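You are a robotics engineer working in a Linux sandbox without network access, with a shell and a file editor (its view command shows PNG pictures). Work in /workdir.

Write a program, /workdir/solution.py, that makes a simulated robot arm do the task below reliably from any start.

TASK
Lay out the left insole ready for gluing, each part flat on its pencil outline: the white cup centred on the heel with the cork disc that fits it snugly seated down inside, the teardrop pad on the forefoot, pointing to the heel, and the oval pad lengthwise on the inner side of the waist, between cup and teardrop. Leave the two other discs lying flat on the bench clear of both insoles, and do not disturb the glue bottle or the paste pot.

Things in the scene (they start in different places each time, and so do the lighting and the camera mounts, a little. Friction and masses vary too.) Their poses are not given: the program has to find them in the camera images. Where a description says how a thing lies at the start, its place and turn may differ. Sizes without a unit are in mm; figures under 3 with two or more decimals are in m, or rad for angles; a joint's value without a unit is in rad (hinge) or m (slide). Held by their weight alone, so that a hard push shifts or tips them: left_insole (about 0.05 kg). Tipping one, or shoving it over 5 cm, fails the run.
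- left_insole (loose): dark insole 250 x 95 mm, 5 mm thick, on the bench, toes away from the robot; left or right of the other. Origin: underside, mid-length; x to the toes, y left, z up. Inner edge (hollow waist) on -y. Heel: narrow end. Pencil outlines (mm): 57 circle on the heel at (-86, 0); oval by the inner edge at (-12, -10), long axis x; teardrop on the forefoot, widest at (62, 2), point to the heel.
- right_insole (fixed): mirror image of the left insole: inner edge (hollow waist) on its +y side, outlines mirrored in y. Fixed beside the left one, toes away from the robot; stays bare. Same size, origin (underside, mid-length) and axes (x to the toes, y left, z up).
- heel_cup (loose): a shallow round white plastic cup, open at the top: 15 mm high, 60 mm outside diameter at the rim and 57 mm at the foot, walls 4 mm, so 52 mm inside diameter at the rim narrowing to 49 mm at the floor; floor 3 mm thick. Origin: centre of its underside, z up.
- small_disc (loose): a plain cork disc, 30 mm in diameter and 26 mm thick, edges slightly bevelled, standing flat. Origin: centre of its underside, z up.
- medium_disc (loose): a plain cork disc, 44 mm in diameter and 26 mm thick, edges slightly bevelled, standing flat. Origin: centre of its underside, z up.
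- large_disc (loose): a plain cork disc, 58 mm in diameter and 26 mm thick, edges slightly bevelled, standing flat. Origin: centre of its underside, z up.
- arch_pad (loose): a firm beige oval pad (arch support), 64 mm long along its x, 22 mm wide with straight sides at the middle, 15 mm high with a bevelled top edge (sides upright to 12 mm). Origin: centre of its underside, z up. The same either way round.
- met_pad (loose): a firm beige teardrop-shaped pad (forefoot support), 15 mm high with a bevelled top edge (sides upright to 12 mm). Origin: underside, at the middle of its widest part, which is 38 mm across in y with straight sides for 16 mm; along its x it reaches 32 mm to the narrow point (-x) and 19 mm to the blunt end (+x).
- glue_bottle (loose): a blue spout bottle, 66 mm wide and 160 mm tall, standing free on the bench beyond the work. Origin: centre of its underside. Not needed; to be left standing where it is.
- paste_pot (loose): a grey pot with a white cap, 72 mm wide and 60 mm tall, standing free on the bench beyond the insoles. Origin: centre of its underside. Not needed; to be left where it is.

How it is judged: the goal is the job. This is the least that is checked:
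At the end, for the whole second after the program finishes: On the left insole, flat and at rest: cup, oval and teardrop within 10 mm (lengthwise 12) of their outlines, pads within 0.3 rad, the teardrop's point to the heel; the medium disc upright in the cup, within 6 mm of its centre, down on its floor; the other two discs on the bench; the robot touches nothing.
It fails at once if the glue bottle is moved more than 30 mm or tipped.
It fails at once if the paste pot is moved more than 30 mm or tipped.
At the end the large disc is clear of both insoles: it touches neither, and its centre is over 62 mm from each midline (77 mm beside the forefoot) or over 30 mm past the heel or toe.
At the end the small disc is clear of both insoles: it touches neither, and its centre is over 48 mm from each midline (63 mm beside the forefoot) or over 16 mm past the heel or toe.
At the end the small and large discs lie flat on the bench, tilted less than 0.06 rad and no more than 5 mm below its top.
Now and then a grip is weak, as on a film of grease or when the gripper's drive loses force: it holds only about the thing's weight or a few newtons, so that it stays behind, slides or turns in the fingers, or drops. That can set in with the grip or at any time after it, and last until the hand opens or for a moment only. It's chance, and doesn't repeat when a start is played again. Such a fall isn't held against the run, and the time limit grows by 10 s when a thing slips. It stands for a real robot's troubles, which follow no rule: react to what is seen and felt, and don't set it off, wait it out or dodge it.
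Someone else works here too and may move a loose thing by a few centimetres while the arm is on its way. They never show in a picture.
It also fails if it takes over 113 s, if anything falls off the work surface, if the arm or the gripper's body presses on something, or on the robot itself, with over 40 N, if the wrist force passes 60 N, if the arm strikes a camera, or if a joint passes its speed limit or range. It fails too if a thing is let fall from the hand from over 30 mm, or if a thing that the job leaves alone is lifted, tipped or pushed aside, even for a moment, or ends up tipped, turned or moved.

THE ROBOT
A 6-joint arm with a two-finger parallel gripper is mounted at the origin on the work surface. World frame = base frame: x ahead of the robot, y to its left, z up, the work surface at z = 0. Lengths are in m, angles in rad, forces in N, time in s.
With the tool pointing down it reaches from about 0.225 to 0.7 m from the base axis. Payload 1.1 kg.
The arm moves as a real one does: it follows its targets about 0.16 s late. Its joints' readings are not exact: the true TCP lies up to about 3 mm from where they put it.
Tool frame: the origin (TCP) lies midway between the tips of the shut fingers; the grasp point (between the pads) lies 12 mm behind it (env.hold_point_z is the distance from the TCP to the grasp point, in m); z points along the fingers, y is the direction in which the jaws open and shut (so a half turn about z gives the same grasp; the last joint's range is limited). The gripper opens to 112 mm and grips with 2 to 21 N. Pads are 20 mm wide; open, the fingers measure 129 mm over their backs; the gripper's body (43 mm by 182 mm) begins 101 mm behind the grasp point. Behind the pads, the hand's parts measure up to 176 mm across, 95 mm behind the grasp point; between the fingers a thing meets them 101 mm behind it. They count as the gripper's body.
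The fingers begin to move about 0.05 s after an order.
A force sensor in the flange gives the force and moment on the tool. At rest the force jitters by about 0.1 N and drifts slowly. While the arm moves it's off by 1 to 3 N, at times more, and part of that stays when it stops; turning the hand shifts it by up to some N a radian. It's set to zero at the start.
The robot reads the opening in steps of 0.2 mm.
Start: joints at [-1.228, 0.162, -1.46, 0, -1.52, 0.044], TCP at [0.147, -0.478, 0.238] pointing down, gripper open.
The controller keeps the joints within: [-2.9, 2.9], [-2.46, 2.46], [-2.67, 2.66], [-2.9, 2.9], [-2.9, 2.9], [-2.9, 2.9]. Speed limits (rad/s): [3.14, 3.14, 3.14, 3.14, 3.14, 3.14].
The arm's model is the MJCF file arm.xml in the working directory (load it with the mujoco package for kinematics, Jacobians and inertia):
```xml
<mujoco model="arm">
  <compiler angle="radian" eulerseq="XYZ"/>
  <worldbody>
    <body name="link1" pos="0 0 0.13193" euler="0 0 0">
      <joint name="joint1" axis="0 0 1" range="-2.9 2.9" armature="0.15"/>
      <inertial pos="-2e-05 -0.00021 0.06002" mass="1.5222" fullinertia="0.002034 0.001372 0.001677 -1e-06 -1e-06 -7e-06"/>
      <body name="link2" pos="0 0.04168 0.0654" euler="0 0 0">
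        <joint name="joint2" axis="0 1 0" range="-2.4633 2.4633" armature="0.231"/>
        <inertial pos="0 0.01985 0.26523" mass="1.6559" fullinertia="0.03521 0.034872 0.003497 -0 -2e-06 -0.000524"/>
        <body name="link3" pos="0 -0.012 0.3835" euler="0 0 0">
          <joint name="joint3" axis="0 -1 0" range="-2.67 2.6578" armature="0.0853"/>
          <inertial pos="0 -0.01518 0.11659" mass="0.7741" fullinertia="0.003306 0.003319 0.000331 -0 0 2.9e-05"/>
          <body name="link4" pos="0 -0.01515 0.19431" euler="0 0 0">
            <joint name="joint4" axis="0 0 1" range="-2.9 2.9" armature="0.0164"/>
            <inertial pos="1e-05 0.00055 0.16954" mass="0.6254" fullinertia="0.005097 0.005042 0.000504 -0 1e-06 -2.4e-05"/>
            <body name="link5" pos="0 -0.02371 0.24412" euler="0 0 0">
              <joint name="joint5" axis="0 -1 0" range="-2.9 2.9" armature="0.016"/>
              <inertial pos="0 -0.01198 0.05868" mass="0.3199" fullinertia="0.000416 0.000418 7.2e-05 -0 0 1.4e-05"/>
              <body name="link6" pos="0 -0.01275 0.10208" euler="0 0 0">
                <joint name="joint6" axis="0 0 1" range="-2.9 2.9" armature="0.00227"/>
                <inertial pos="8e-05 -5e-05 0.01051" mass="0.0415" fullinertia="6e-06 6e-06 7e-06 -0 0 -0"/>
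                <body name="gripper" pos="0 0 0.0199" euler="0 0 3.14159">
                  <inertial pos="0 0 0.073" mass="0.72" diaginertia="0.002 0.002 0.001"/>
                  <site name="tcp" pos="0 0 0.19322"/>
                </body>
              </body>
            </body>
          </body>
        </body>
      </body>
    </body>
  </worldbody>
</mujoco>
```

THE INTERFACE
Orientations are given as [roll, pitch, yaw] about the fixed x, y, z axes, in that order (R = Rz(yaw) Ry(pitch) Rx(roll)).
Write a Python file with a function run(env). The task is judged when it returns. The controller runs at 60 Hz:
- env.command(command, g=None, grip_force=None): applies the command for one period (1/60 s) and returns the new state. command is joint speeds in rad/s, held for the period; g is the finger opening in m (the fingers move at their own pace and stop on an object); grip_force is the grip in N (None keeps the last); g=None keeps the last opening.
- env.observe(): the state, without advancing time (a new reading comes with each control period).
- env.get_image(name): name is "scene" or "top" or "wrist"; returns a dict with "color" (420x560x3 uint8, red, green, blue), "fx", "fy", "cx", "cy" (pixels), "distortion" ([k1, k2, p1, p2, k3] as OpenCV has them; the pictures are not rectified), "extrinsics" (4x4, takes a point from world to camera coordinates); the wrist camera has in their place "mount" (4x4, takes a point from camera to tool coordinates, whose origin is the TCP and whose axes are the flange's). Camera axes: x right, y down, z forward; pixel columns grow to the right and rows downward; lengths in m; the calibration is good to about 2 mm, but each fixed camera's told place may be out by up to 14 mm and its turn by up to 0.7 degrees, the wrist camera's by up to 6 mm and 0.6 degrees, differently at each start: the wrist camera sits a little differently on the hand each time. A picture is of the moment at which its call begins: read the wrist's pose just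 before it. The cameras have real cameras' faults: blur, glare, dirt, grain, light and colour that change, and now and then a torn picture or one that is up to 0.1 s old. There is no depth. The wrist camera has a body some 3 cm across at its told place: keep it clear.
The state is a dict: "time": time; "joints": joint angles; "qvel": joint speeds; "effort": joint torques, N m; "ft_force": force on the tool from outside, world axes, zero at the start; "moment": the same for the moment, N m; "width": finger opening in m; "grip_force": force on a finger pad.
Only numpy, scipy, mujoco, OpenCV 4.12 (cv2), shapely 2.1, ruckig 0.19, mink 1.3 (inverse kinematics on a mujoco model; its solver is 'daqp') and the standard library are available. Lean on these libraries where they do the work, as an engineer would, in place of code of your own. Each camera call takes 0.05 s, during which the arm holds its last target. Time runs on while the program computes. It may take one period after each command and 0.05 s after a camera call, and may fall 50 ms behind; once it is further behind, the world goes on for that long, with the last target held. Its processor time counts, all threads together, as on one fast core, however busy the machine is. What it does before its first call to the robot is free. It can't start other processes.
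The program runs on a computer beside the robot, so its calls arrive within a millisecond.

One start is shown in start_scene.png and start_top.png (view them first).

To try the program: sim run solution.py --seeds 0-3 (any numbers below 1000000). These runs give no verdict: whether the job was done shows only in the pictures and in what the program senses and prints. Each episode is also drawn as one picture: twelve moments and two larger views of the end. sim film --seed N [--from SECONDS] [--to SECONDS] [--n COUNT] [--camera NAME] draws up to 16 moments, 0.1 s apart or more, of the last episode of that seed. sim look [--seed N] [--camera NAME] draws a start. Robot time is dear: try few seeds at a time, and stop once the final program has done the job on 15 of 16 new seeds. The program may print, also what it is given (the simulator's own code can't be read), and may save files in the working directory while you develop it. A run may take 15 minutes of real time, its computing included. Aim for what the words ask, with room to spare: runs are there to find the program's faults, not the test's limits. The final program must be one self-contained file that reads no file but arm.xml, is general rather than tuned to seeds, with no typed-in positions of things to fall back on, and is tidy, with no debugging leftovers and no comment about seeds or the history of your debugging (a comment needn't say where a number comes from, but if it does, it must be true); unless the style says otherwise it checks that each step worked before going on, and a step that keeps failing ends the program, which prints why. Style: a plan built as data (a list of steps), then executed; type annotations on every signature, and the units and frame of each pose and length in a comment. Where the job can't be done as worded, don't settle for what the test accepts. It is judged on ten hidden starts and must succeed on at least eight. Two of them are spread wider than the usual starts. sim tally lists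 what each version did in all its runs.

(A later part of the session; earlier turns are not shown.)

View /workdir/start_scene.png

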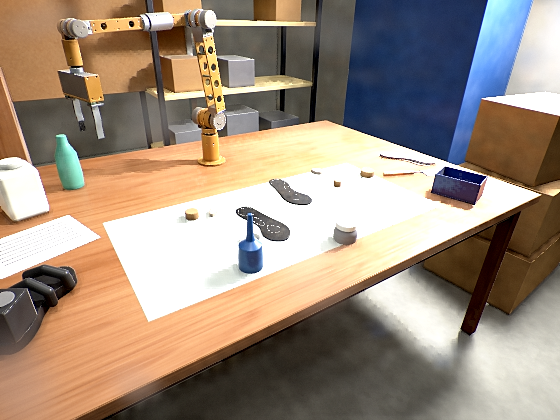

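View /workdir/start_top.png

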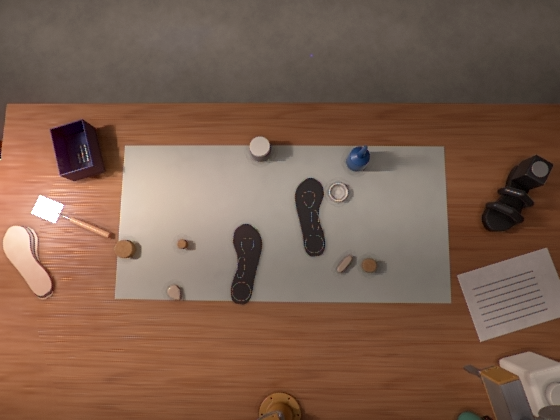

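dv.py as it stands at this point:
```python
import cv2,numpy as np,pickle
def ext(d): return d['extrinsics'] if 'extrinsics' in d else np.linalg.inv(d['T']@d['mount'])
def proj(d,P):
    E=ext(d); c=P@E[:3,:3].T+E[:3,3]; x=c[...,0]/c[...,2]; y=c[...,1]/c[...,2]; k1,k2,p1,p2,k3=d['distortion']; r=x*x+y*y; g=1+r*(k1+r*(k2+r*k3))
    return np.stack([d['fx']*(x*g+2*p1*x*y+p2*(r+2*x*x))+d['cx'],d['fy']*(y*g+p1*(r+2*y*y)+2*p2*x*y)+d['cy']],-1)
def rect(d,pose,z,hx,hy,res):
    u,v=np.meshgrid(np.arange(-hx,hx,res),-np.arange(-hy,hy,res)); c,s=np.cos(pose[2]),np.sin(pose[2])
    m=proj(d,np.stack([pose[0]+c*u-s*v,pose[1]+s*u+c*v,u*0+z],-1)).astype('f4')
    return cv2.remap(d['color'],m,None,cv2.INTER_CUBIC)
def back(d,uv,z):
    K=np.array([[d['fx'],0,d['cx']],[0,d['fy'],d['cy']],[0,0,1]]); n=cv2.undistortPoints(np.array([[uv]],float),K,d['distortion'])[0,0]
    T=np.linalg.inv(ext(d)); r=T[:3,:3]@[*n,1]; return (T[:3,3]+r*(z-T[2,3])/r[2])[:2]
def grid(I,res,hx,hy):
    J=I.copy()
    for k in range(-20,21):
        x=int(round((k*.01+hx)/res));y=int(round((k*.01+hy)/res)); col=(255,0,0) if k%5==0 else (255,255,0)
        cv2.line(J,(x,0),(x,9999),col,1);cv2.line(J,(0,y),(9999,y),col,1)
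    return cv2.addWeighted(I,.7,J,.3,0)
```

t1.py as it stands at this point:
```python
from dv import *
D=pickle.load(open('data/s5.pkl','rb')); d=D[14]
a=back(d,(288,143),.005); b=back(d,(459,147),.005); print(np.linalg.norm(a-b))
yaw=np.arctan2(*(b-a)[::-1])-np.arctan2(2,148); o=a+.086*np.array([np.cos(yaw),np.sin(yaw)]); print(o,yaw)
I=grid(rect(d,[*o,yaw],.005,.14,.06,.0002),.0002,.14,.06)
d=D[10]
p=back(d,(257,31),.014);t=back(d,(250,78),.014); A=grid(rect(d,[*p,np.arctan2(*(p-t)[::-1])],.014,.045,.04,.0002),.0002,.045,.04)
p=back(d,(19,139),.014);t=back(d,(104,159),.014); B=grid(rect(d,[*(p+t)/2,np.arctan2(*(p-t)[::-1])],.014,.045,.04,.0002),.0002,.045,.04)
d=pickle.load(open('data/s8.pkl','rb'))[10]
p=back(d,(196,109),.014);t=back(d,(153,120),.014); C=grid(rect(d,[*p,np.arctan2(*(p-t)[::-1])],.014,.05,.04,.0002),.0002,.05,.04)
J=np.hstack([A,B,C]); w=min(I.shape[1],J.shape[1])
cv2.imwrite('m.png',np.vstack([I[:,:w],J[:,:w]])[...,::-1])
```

```bash
cd /workdir; cat > p1.py <<'E'
"""Lay out the left insole for gluing: teardrop pad, oval pad, heel cup and the disc that fits it.

The top camera finds the big things. The wrist camera, recalibrated on the pencil outlines of the
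fixed right insole, finds the parts and checks every grasp and every placement.

Units are m, rad, s and N. "World" is the robot's base frame, with the bench top at z = 0.
A flat pose is (x, y, yaw) of a thing's origin in the world. A hand pose is (x, y, z, yaw) of the
TCP in the world, with the tool pointing down and its x axis (the camera's side) along yaw.
"""
from __future__ import annotations

import itertools
from dataclasses import dataclass, replace
from typing import Any, Callable, Sequence

import cv2
import mink
import mujoco
import numpy as np
import ruckig
import shapely
from scipy import ndimage, optimize
from scipy.spatial.transform import Rotation

Array = np.ndarray


class StepFailed(Exception):
    """A step did not have the effect it should have had."""


# ---------------------------------------------------------------- geometry

def wrap(angle: float, period: float = 2 * np.pi) -> float:
    """The angle (rad) brought to within half a period (rad) of zero."""
    return (angle + period / 2) % period - period / 2


def turned(points: Array, yaw: float | Array) -> Array:
    """Points (..., 2) turned about their frame's origin by yaw (rad)."""
    x, y = np.moveaxis(np.asarray(points, float), -1, 0)
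    return np.stack([np.cos(yaw) * x - np.sin(yaw) * y, np.sin(yaw) * x + np.cos(yaw) * y], -1)


def compose(frame: Array, pose: Sequence[float]) -> Array:
    """The world flat pose of a pose (m, m, rad) given in frame, itself a world flat pose."""
    return np.append(frame[:2] + turned(pose[:2], frame[2]), wrap(frame[2] + pose[2]))


def relative(frame: Array, pose: Array) -> Array:
    """A world flat pose (m, m, rad) expressed in frame, itself a world flat pose."""
    return np.append(turned(pose[:2] - frame[:2], -frame[2]), wrap(pose[2] - frame[2]))


def circle(diameter: float) -> shapely.Polygon:
    """A circle (m) about the origin."""
    return shapely.Point(0, 0).buffer(diameter / 2, 12)


def polygon_mm(corners: Sequence[tuple[float, float]]) -> shapely.Polygon:
    """A polygon in m from its corners in mm."""
    return shapely.Polygon(np.array(corners) / 1000)


def symmetric_mm(upper: Sequence[tuple[float, float]]) -> shapely.Polygon:
    """A polygon in m, symmetric about x, from the corners of its upper half in mm."""
    return polygon_mm([*upper, *((x, -y) for x, y in reversed(upper))])


def mirrored(outline: shapely.Polygon) -> shapely.Polygon:
    """The outline with y reversed."""
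    return shapely.transform(outline, lambda points: points * (1, -1))


def placed(outline: shapely.Polygon, pose: Sequence[float]) -> shapely.Polygon:
    """An outline (m, own frame) carried to a pose (m, m, rad), in that pose's parent frame."""
    return shapely.transform(outline, lambda points: turned(points, pose[2]) + pose[:2])


def trace(outlines: Sequence[shapely.Polygon], spacing: float) -> tuple[Array, Array]:
    """Points about spacing (m) apart on the outlines, and their outward normals (same frame)."""
    points, normals = [], []
    for outline in outlines:
        ring = shapely.orient_polygons(outline).exterior
        stations = np.linspace(0, ring.length, round(ring.length / spacing), endpoint=False)
        xy = shapely.get_coordinates(shapely.line_interpolate_point(ring, stations))
        tangent = np.roll(xy, -1, 0) - np.roll(xy, 1, 0)
        points.append(xy)
        normals.append(turned(tangent / np.linalg.norm(tangent, axis=1)[:, None], -np.pi / 2))
    return np.vstack(points), np.vstack(normals)


# ---------------------------------------------------------------- the things

@dataclass(frozen=True, eq=False)
class Thing:
    """Shape and look of a thing. Lengths are in m in its own frame, z = 0 at its underside."""
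    name: str
    outline: shapely.Polygon              # as seen from above
    height: float
    edge_z: float                         # height of the edge that shows as the outline
    warmth: tuple[float, float]           # range of log(red / green), less that of the mat
    lightness: tuple[float, float]        # range of log brightness, less that of the mat
    period: float = 0.0                   # turn (rad) after which it looks the same; 0 if round
    hole: shapely.Polygon | None = None   # the opening in its top
    pencil: tuple[shapely.Polygon, ...] = ()  # outlines drawn on its top
    grip_z: float = 0.0045                # height of the fingertips when it is held

    @property
    def width(self) -> float:
        """Size (m) along its own y, which is where the jaws take it."""
        return self.outline.bounds[3] - self.outline.bounds[1]

    @property
    def radius(self) -> float:
        """Distance (m) from its origin to the farthest point of its outline."""
        return float(np.linalg.norm(shapely.get_coordinates(self.outline), axis=1).max())


OVAL_OUTLINE = symmetric_mm([(-32, 2), (-30, 5.5), (-26, 8), (-20, 10), (-11, 11),
                             (11, 11), (20, 10), (26, 8), (30, 5.5), (32, 2)])
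TEARDROP_OUTLINE = symmetric_mm([(-32, 2), (-30.5, 4.5), (-20, 12), (-8, 19), (8, 19),
                                 (13, 16), (17, 10), (19, 2)])
INSOLE_OUTLINE = polygon_mm([
    (-124, 10), (-121, 17), (-112, 25), (-100, 30.5), (-85, 32.5), (-50, 34), (-20, 37), (10, 41),
    (35, 45), (52, 46.5), (70, 45), (85, 40.5), (100, 32), (112, 19), (122, 4), (125, -8),
    (123, -19), (116, -30), (107, -39), (96, -44), (80, -46), (66, -45), (55, -41.5), (40, -34.5),
    (25, -28), (10, -24), (-5, -22.5), (-20, -23.5), (-35, -26.5), (-50, -30), (-70, -33),
    (-88, -32.5), (-102, -30), (-113, -25), (-121, -17), (-124, -10)])

# Poses (m, m, rad) of the pencil outlines in the left insole's frame.
HEEL_MARK, WAIST_MARK, FOREFOOT_MARK = (-0.086, 0.0, 0.0), (-0.012, -0.010, 0.0), (0.062, 0.002, 0.0)
PENCIL = (placed(circle(0.057), HEEL_MARK), placed(OVAL_OUTLINE, WAIST_MARK),
          placed(TEARDROP_OUTLINE, FOREFOOT_MARK))

DARK = {"warmth": (-0.2, 0.5), "lightness": (-3.0, -0.4)}
WHITE = {"warmth": (-0.05, 0.16), "lightness": (-0.2, 0.8)}
BEIGE = {"warmth": (0.10, 0.30), "lightness": (-0.45, 0.4)}
CORK = {"warmth": (0.28, 0.70), "lightness": (-0.7, 0.25)}
BLUE = {"warmth": (-2.0, -0.15), "lightness": (-2.0, -0.1)}

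LEFT_INSOLE = Thing("left insole", INSOLE_OUTLINE, 0.005, 0.005, **DARK, period=2 * np.pi,
                    pencil=PENCIL)
RIGHT_INSOLE = replace(LEFT_INSOLE, name="right insole", outline=mirrored(INSOLE_OUTLINE),
                       pencil=tuple(map(mirrored, PENCIL)))
CUP = Thing("heel cup", circle(0.060), 0.015, 0.015, **WHITE, hole=circle(0.052))
OVAL = Thing("oval pad", OVAL_OUTLINE, 0.015, 0.0125, **BEIGE, period=np.pi)
TEARDROP = Thing("teardrop pad", TEARDROP_OUTLINE, 0.015, 0.0125, **BEIGE, period=2 * np.pi)
# The disc is held high, so that the fingertips stay above the cup's rim when it is seated.
DISC = Thing("medium disc", circle(0.044), 0.026, 0.025, **CORK, grip_z=0.015)
SMALL_DISC = replace(DISC, name="small disc", outline=circle(0.030), grip_z=0.007)
LARGE_DISC = replace(DISC, name="large disc", outline=circle(0.058), grip_z=0.007)
BOTTLE = Thing("glue bottle", circle(0.066), 0.160, 0.070, **BLUE)
POT = Thing("paste pot", circle(0.072), 0.060, 0.055, **WHITE)

INSOLES = (LEFT_INSOLE, RIGHT_INSOLE)
PARTS = (CUP, OVAL, TEARDROP, DISC, SMALL_DISC, LARGE_DISC)


# ---------------------------------------------------------------- vision

@dataclass(frozen=True)
class Match:
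    """A thing as found in a picture."""
    thing: Thing
    pose: Array    # world flat pose (m, m, rad)
    score: float   # 1 for a complete, sharp outline around the right colour


class View:
    """A picture, with the lens data and the camera's pose (4x4, camera to world, m)."""

    def __init__(self, picture: dict[str, Any], pose: Array) -> None:
        self.pose = pose
        self.lens = np.array([[picture["fx"], 0, picture["cx"]],
                              [0, picture["fy"], picture["cy"]], [0, 0, 1]])
        self.distortion = np.asarray(picture["distortion"], float)
        red, green, blue = cv2.split(np.log(picture["color"].astype(np.float32) + 12))
        tones = cv2.merge([(red + green + blue) / 3, red - green, green - blue])
        # The mat serves as a grey card: it is the cooler part of the brighter half of the picture.
        sample = cv2.blur(tones, (7, 7))[::7, ::7].reshape(-1, 3)
        sample = sample[sample[:, 0] >= np.median(sample[:, 0])]
        sample = sample[sample[:, 1] <= np.quantile(sample[:, 1], 0.1) + 0.05]
        self.tones = tones - np.median(sample, 0)  # lightness, warmth, yellowness

    def plan_view(self, corner: Array, z: float, cell: float, size: int) -> Array:
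        """The tones on the level plane at world z (m), NaN outside the picture.

        Columns run along world x and rows along world y from corner (m), cell (m) apart.
        """
        grid_to_world = np.array([[cell, 0, corner[0]], [0, cell, corner[1]], [0, 0, z], [0, 0, 1]])
        grid_to_ray = (np.linalg.inv(self.pose) @ grid_to_world)[:3]
        maps = cv2.initUndistortRectifyMap(self.lens, self.distortion, np.linalg.inv(grid_to_ray),
                                           np.eye(3), (size, size), cv2.CV_32FC1)
        return cv2.remap(self.tones, *maps, cv2.INTER_LINEAR, borderValue=(np.nan,) * 3)


class Search:
    """Matches a thing's edges against a plan view taken at the height of those edges.

    The thing's origin is sought within reach (m) of centre (world x, y in m), with its underside
    at world height base (m), on a grid of the given cell size (m).
    """

    STEPS = np.array(list(itertools.product((0, -1, 1), repeat=3)), float)

    def __init__(self, view: View, thing: Thing, centre: Array, reach: float, base: float,
                 cell: float) -> None:
        self.thing, self.centre, self.reach, self.cell = thing, np.asarray(centre), reach, cell
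        half = reach + thing.radius + 0.015
        self.corner = self.centre - half
        self.eye = view.pose[:3, 3]
        self.parallax = thing.edge_z / (self.eye[2] - base)
        tones = view.plan_view(self.corner, base + thing.edge_z, cell, round(2 * half / cell))
        self.tones = cv2.GaussianBlur(tones, (5, 5), 0.9)
        # Edge directions are held as doubled angles, which ignores which side is the darker.
        slopes = (cv2.Scharr(self.tones, -1, 1, 0) + 1j * cv2.Scharr(self.tones, -1, 0, 1)) / 32
        edges = np.nan_to_num(slopes ** 2 @ np.array([1, 9, 3], np.complex64))
        strength = np.sqrt(np.abs(edges))
        self.edges = edges / (strength * (strength + 0.025) + 2e-4)
        self.points, self.normals = trace([thing.outline] + [thing.hole] * bool(thing.hole),
                                          max(cell, 0.002))
        inset = 0.002 if thing.hole else 0.006
        self.face = trace([thing.outline.buffer(-inset)], 0.004)[0]

    def sample(self, image: Array, points: Array) -> Array:
        """A plan-view image's values at world points (..., 2) in m."""
        cells = np.moveaxis((points - self.corner) / self.cell, -1, 0)[::-1]
        return ndimage.map_coordinates(image, cells, order=1)

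    def agreement(self, poses: Array) -> Array:
        """How well the edges bear out each world flat pose (n, 3)."""
        points = turned(self.points, poses[:, 2:]) + poses[:, None, :2]
        normals = turned(self.normals, poses[:, 2:])
        direction = (normals @ (1, -1j)) ** 2
        top = (self.sample(self.edges, points) * direction).real
        # Where a side faces the camera, its foot shows as a second edge.
        shift = (self.eye[:2] - points) * self.parallax
        foot = (self.sample(self.edges, points + shift) * direction).real
        return np.where((shift * normals).sum(-1) > 0, (top + foot) / 2, top).mean(1)

    def colour_misfit(self, pose: Array) -> float:
        """How far the colour at a world flat pose lies outside the thing's range."""
        face = turned(self.face, pose[2]) + pose[:2]
        misfit = 0.0
        for channel, (low, high), weight in ((0, self.thing.lightness, 1), (1, self.thing.warmth, 2)):
            tone = np.median(self.sample(self.tones[..., channel], face))
            misfit += weight * abs(tone - np.clip(tone, low, high))
        return float(np.nan_to_num(misfit, nan=1.0))

    def climb(self, merit: Callable[[Array], Array], pose: Array) -> tuple[Array, float]:
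        """The world flat pose near the given one at which merit peaks, and that peak."""
        steps = self.STEPS if self.thing.period else self.STEPS[self.STEPS[:, 2] == 0]
        stride = self.cell * np.array([1, 1, 1 / self.thing.radius])
        for _ in range(20):
            merits = merit(pose + steps * stride)
            best = int(merits.argmax())
            pose = pose + steps[best] * stride
            if best == 0:
                stride = stride / 2
                if stride[0] < self.cell / 6:
                    break
        return pose, float(merits[best])

    def matches(self, yaws: Sequence[float], count: int) -> list[Match]:
        """The count likeliest matches, best first, starting from the given world yaws (rad)."""
        half = int(self.thing.radius / self.cell) + 2
        field = cv2.merge([self.edges.real, self.edges.imag])
        votes = []
        for yaw in yaws:
            stencil = np.zeros((2 * half + 1, 2 * half + 1, 2), np.float32)
            column, row = np.rint(turned(self.points, yaw) / self.cell + half).astype(int).T
            direction = (turned(self.normals, yaw) @ (1, 1j)) ** 2 / len(self.points)
            np.add.at(stencil, (row, column), np.c_[direction.real, direction.imag])
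            votes.append(cv2.matchTemplate(field, stencil, cv2.TM_CCORR))
        best = np.max(votes, 0)
        spots = self.corner + (np.dstack(np.indices(best.shape)[::-1]) + half) * self.cell
        if not self.thing.hole:
            tones = cv2.blur(np.nan_to_num(self.tones), (5, 5))[half:-half, half:-half]
            for channel, limits in enumerate((self.thing.lightness, self.thing.warmth)):
                best -= np.abs(tones[..., channel] - np.clip(tones[..., channel], *limits))
        best[np.linalg.norm(spots - self.centre, axis=2) > self.reach] = -np.inf
        found = []
        for _ in range(count):
            row, column = np.unravel_index(best.argmax(), best.shape)
            cv2.circle(best, (int(column), int(row)), 3, -np.inf, -1)
            yaw = yaws[int(np.argmax([vote[row, column] for vote in votes]))]
            pose, score = self.climb(self.agreement, np.append(spots[row, column], yaw))
            found.append(Match(self.thing, pose, score - self.colour_misfit(pose)))
        return sorted(found, key=lambda match: -match.score)

    def fit_pencil(self, outlines: Sequence[shapely.Polygon], pose: Array) -> tuple[Array, float]:
        """Fit pencil outlines (m, insole frame), starting from the insole's world flat pose.

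        Returns the fitted world flat pose and the share of the lines that shows there.
        """
        lightness = np.nan_to_num(self.tones[..., 0])
        brush = cv2.getStructuringElement(cv2.MORPH_ELLIPSE, (2 * round(0.0035 / self.cell) + 1,) * 2)
        lines = cv2.morphologyEx(lightness, cv2.MORPH_TOPHAT, brush)
        points = trace(outlines, 0.003)[0]

        def ink(poses: Array) -> Array:
            return self.sample(lines, turned(points, poses[:, 2:]) + poses[:, None, :2])

        offsets = np.linspace(-0.006, 0.006, 9)
        starts = pose + np.array(list(itertools.product(offsets, offsets, [0])))
        pose, _ = self.climb(lambda poses: ink(poses).mean(1), starts[ink(starts).mean(1).argmax()])
        return pose, float((ink(pose[None]) > 0.08).mean())


def all_yaws(thing: Thing) -> Array:
    """World yaws (rad) that cover every way the thing can lie; insoles point away from the robot."""
    if thing.pencil:
        return np.arange(-1.2, 1.21, 0.06)
    return np.arange(0, thing.period, np.pi / 16) if thing.period else np.zeros(1)


def identify(matches: Sequence[Match]) -> dict[Thing, Match]:
    """Give each thing its best match, but no spot to two things, except the disc in the cup."""
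    chosen: dict[Thing, Match] = {}
    for match in sorted(matches, key=lambda match: -match.score):
        taken = any(np.linalg.norm(match.pose[:2] - other.pose[:2])
                    < 0.35 * (match.thing.width + thing.width)
                    and {match.thing, thing} != {CUP, DISC}
                    for thing, other in chosen.items())
        if match.thing not in chosen and not taken:
            chosen[match.thing] = match
    return chosen

E
cat > t2.py <<'E'
from p1 import *
import pickle,time,sys
cv2.setNumThreads(1)
import dv
d0=pickle.load(open('data/s5.pkl','rb'))[0]
out=[]
def draw(d,ms,base=0):
    I=d['color'].copy()
    for m in ms:
        P=shapely.get_coordinates(placed(m.thing.outline,m.pose)); uv=dv.proj(d,np.c_[P,np.full(len(P),base+m.thing.edge_z)])
        cv2.polylines(I,[np.int32(uv*16)],True,(255,0,0),1,cv2.LINE_AA,4); cv2.putText(I,m.thing.name[:3]+'%.2f'%m.score,tuple(np.int32(uv.max(0)).tolist()),0,.35,(0,0,255))
    return I
if __name__=='__main__':
  for s in range(10,46):
    d=dict(d0,color=cv2.imread(f'tops/{s}.png')[...,::-1].copy()); v=View(d,np.linalg.inv(d['extrinsics'])); t=time.process_time()
    ms=[m for th in INSOLES+(BOTTLE,POT) for m in Search(v,th,np.array([.55,0]),.45,0,.003).matches(all_yaws(th),4)]
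    c=identify(ms); print(s,round(time.process_time()-t,2),[(th.name[:3],[round(m.score,2) for m in ms if m.thing is th][:3]) for th in INSOLES+(BOTTLE,POT)])
    out.append(draw(d,c.values())[110:350,80:480])
  cv2.imwrite('m2.png',np.vstack([np.hstack(out[k:k+5]) for k in range(0,35,5)])[...,::-1])
  out=[]
  for s in (5,6,7,8):
    D=pickle.load(open(f'data/s{s}.pkl','rb'))
    for k in (4,8,10,18):
        d=D[k]; v=View(d,d['T']@d['mount']); t=time.process_time()
        ms=[m for th in PARTS for m in Search(v,th,d['T'][:2,3]+[.05,0],.28 if k<10 else .2,0,.002 if k<10 else .001).matches(all_yaws(th),3)]
        print(s,k,round(time.process_time()-t,2),[(th.name[:3],[round(m.score,2) for m in ms if m.thing is th][:2]) for th in PARTS])
        out.append(draw(d,[m for m in identify(ms).values() if m.score>.2]))
  cv2.imwrite('m.png',np.vstack([np.hstack(out[k:k+4]) for k in range(0,16,4)])[...,::-1])
E
OMP_NUM_THREADS=1 python t2.py
```

View /workdir/m2.png

View /workdir/m.png

```text
10 0.66 [('lef', [0.91, 0.91, 0.91]), ('rig', [0.91, 0.91, 0.91]), ('glu', [0.75, 0.75, 0.75]), ('pas', [0.7, 0.65, 0.65])]
11 0.64 [('lef', [0.86, 0.86, 0.86]), ('rig', [0.87, 0.87, 0.87]), ('glu', [0.69, 0.69, 0.35]), ('pas', [0.66, 0.66, 0.66])]
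12 0.64 [('lef', [0.9, 0.9, 0.9]), ('rig', [0.91, 0.91, 0.91]), ('glu', [0.83, 0.83, 0.83]), ('pas', [0.64, 0.63, 0.62])]
13 0.65 [('lef', [0.89, 0.89, 0.89]), ('rig', [0.87, 0.87, 0.87]), ('glu', [0.72, 0.72, 0.72]), ('pas', [0.65, 0.65, 0.43])]
14 0.64 [('lef', [0.9, 0.9, 0.9]), ('rig', [0.9, 0.9, 0.9]), ('glu', [0.77, 0.77, 0.77]), ('pas', [0.68, 0.58, 0.56])]
15 0.69 [('lef', [0.9, 0.9, 0.9]), ('rig', [0.91, 0.91, 0.91]), ('glu', [0.73, 0.73, 0.73]), ('pas', [0.6, 0.6, 0.6])]
16 0.66 [('lef', [0.89, 0.89, 0.89]), ('rig', [0.9, 0.9, 0.9]), ('glu', [0.78, 0.78, 0.78]), ('pas', [0.8, 0.8, 0.8])]
17 0.67 [('lef', [0.9, 0.9, 0.9]), ('rig', [0.9, 0.9, 0.9]), ('glu', [0.77, 0.77, 0.77]), ('pas', [0.79, 0.79, 0.79])]
18 0.65 [('lef', [0.9, 0.9, 0.9]), ('rig', [0.9, 0.9, 0.9]), ('glu', [0.73, 0.73, 0.73]), ('pas', [0.76, 0.76, 0.76])]
19 0.66 [('lef', [0.9, 0.9, 0.9]), ('rig', [0.89, 0.89, 0.89]), ('glu', [0.79, 0.79, 0.79]), ('pas', [0.68, 0.68, 0.65])]
20 0.67 [('lef', [0.91, 0.91, 0.91]), ('rig', [0.91, 0.91, 0.91]), ('glu', [0.7, 0.7, 0.7]), ('pas', [0.7, 0.7, 0.7])]
21 0.66 [('lef', [0.89, 0.89, 0.89]), ('rig', [0.9, 0.9, 0.9]), ('glu', [0.77, 0.77, 0.77]), ('pas', [0.85, 0.85, 0.85])]
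22 0.67 [('lef', [0.89, 0.89, 0.89]), ('rig', [0.88, 0.88, 0.88]), ('glu', [0.79, 0.79, 0.79]), ('pas', [0.8, 0.8, 0.8])]
23 0.66 [('lef', [0.91, 0.91, 0.91]), ('rig', [0.9, 0.9, 0.9]), ('glu', [0.7, 0.7, 0.7]), ('pas', [0.66, 0.66, 0.65])]
24 0.62 [('lef', [0.91, 0.91, 0.91]), ('rig', [0.91, 0.91, 0.91]), ('glu', [0.72, 0.72, 0.72]), ('pas', [0.79, 0.79, 0.73])]
25 0.63 [('lef', [0.9, 0.9, 0.9]), ('rig', [0.9, 0.9, 0.9]), ('glu', [0.69, 0.69, 0.29]), ('pas', [0.63, 0.56, 0.55])]
26 0.63 [('lef', [0.91, 0.91, 0.91]), ('rig', [0.91, 0.91, 0.91]), ('glu', [0.74, 0.74, 0.74]), ('pas', [0.72, 0.62, 0.61])]
27 0.65 [('lef', [0.91, 0.91, 0.91]), ('rig', [0.91, 0.91, 0.91]), ('glu', [0.76, 0.76, 0.76]), ('pas', [0.7, 0.7, 0.63])]
28 0.65 [('lef', [0.9, 0.9, 0.9]), ('rig', [0.89, 0.89, 0.89]), ('glu', [0.76, 0.76, 0.76]), ('pas', [0.72, 0.72, 0.72])]
29 0.68 [('lef', [0.9, 0.9, 0.9]), ('rig', [0.89, 0.89, 0.89]), ('glu', [0.77, 0.77, 0.77]), ('pas', [0.71, 0.71, 0.66])]
30 0.67 [('lef', [0.89, 0.89, 0.89]), ('rig', [0.9, 0.9, 0.9]), ('glu', [0.8, 0.8, 0.36]), ('pas', [0.62, 0.62, 0.6])]
31 0.66 [('lef', [0.9, 0.9, 0.9]), ('rig', [0.9, 0.9, 0.9]), ('glu', [0.67, 0.67, 0.67]), ('pas', [0.73, 0.63, 0.63])]
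32 0.63 [('lef', [0.89, 0.89, 0.89]), ('rig', [0.87, 0.87, 0.87]), ('glu', [0.75, 0.75, 0.75]), ('pas', [0.74, 0.74, 0.74])]
33 0.64 [('lef', [0.89, 0.89, 0.89]), ('rig', [0.89, 0.89, 0.89]), ('glu', [0.78, 0.78, 0.78]), ('pas', [0.81, 0.81, 0.81])]
34 0.66 [('lef', [0.91, 0.91, 0.91]), ('rig', [0.91, 0.91, 0.91]), ('glu', [0.76, 0.76, 0.76]), ('pas', [0.76, 0.76, 0.76])]
35 0.66 [('lef', [0.89, 0.89, 0.89]), ('rig', [0.89, 0.89, 0.89]), ('glu', [0.73, 0.73, 0.73]), ('pas', [0.72, 0.56, 0.55])]
36 0.7 [('lef', [0.87, 0.87, 0.87]), ('rig', [0.9, 0.9, 0.9]), ('glu', [0.71, 0.71, 0.71]), ('pas', [0.7, 0.7, 0.7])]
37 0.71 [('lef', [0.9, 0.9, 0.9]), ('rig', [0.9, 0.9, 0.9]), ('glu', [0.72, 0.72, 0.72]), ('pas', [0.72, 0.72, 0.72])]
38 0.72 [('lef', [0.91, 0.91, 0.91]), ('rig', [0.91, 0.91, 0.91]), ('glu', [0.62, 0.42, 0.37]), ('pas', [0.6, 0.6, 0.6])]
39 0.68 [('lef', [0.85, 0.85, 0.85]), ('rig', [0.83, 0.83, 0.83]), ('glu', [0.32, 0.31, 0.3]), ('pas', [0.7, 0.65, 0.64])]
40 0.66 [('lef', [0.91, 0.91, 0.91]), ('rig', [0.91, 0.91, 0.91]), ('glu', [0.78, 0.78, 0.78]), ('pas', [0.79, 0.79, 0.5])]
41 0.67 [('lef', [0.88, 0.88, 0.88]), ('rig', [0.89, 0.89, 0.89]), ('glu', [0.75, 0.75, 0.75]), ('pas', [0.79, 0.79, 0.79])]
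42 0.68 [('lef', [0.89, 0.89, 0.89]), ('rig', [0.89, 0.89, 0.89]), ('glu', [0.73, 0.73, 0.73]), ('pas', [0.59, 0.59, 0.54])]
43 0.7 [('lef', [0.88, 0.88, 0.88]), ('rig', [0.89, 0.89, 0.89]), ('glu', [0.74, 0.74, 0.74]), ('pas', [0.72, 0.72, 0.64])]
44 0.7 [('lef', [0.89, 0.89, 0.89]), ('rig', [0.9, 0.9, 0.9]), ('glu', [0.75, 0.75, 0.75]), ('pas', [0.74, 0.74, 0.74])]
45 0.72 [('lef', [0.9, 0.9, 0.9]), ('rig', [0.88, 0.88, 0.88]), ('glu', [0.78, 0.78, 0.78]), ('pas', [0.67, 0.67, 0.56])]
5 4 0.6 [('hee', [0.73, 0.61]), ('ova', [0.51, 0.51]), ('tea', [0.73, 0.7]), ('med', [0.7, 0.7]), ('sma', [0.41, 0.33]), ('lar', [0.25, 0.15])]
5 8 0.6 [('hee', [0.26, 0.26]), ('ova', [0.69, 0.64]), ('tea', [0.79, 0.79]), ('med', [0.3, 0.3]), ('sma', [0.17, 0.16]), ('lar', [0.24, 0.2])]
5 10 1.15 [('hee', [-0.6, -0.6]), ('ova', [0.67, 0.67]), ('tea', [0.67, 0.67]), ('med', [0.12, 0.11]), ('sma', [0.17, 0.17]), ('lar', [0.21, 0.13])]
5 18 1.04 [('hee', [0.79, 0.79]), ('ova', [0.29, 0.28]), ('tea', [0.63, 0.63]), ('med', [0.67, 0.67]), ('sma', [0.33, 0.33]), ('lar', [0.33, 0.33])]
6 4 0.55 [('hee', [0.72, 0.32]), ('ova', [0.56, -0.48]), ('tea', [0.77, 0.77]), ('med', [0.28, 0.15]), ('sma', [0.28, 0.28]), ('lar', [0.19, 0.19])]
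6 8 0.55 [('hee', [0.74, 0.29]), ('ova', [0.62, 0.62]), ('tea', [0.66, 0.64]), ('med', [0.64, 0.64]), ('sma', [0.81, 0.81]), ('lar', [0.8, 0.8])]
6 10 0.97 [('hee', [0.37, 0.37]), ('ova', [0.3, 0.29]), ('tea', [0.49, 0.45]), ('med', [0.4, 0.29]), ('sma', [0.79, 0.79]), ('lar', [0.56, 0.56])]
6 18 0.97 [('hee', [0.75, 0.75]), ('ova', [0.29, 0.29]), ('tea', [0.65, 0.65]), ('med', [0.19, 0.19]), ('sma', [0.17, -0.0]), ('lar', [0.24, 0.19])]
7 4 0.53 [('hee', [0.68, 0.68]), ('ova', [0.72, 0.72]), ('tea', [0.62, 0.62]), ('med', [0.32, 0.02]), ('sma', [0.74, 0.74]), ('lar', [0.37, 0.15])]
7 8 0.53 [('hee', [0.8, 0.8]), ('ova', [0.6, 0.6]), ('tea', [0.64, 0.61]), ('med', [0.58, 0.58]), ('sma', [0.29, 0.29]), ('lar', [0.75, 0.75])]
7 10 0.93 [('hee', [0.51, 0.51]), ('ova', [0.24, 0.24]), ('tea', [0.53, 0.52]), ('med', [0.57, 0.57]), ('sma', [0.18, 0.12]), ('lar', [0.73, 0.73])]
7 18 0.95 [('hee', [0.76, 0.76]), ('ova', [0.69, 0.69]), ('tea', [0.45, 0.42]), ('med', [0.15, 0.15]), ('sma', [-0.61, -0.61]), ('lar', [0.25, 0.25])]
8 4 0.54 [('hee', [0.71, 0.71]), ('ova', [0.53, 0.45]), ('tea', [0.6, 0.6]), ('med', [0.12, 0.12]), ('sma', [0.76, 0.76]), ('lar', [0.38, 0.2])]
8 8 0.54 [('hee', [0.78, 0.25]), ('ova', [0.59, 0.59]), ('tea', [0.77, 0.73]), ('med', [0.77, 0.77]), ('sma', [0.4, 0.39]), ('lar', [0.78, 0.78])]
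8 10 1.02 [('hee', [0.36, 0.36]), ('ova', [0.33, 0.2]), ('tea', [0.76, 0.76]), ('med', [0.33, 0.33]), ('sma', [-0.64, -0.73]), ('lar', [0.77, 0.77])]
8 18 1.02 [('hee', [-0.45, -0.45]), ('ova', [0.36, 0.36]), ('tea', [0.47, 0.47]), ('med', [0.22, 0.16]), ('sma', [0.7, 0.7]), ('lar', [-0.47, -0.51])]
```

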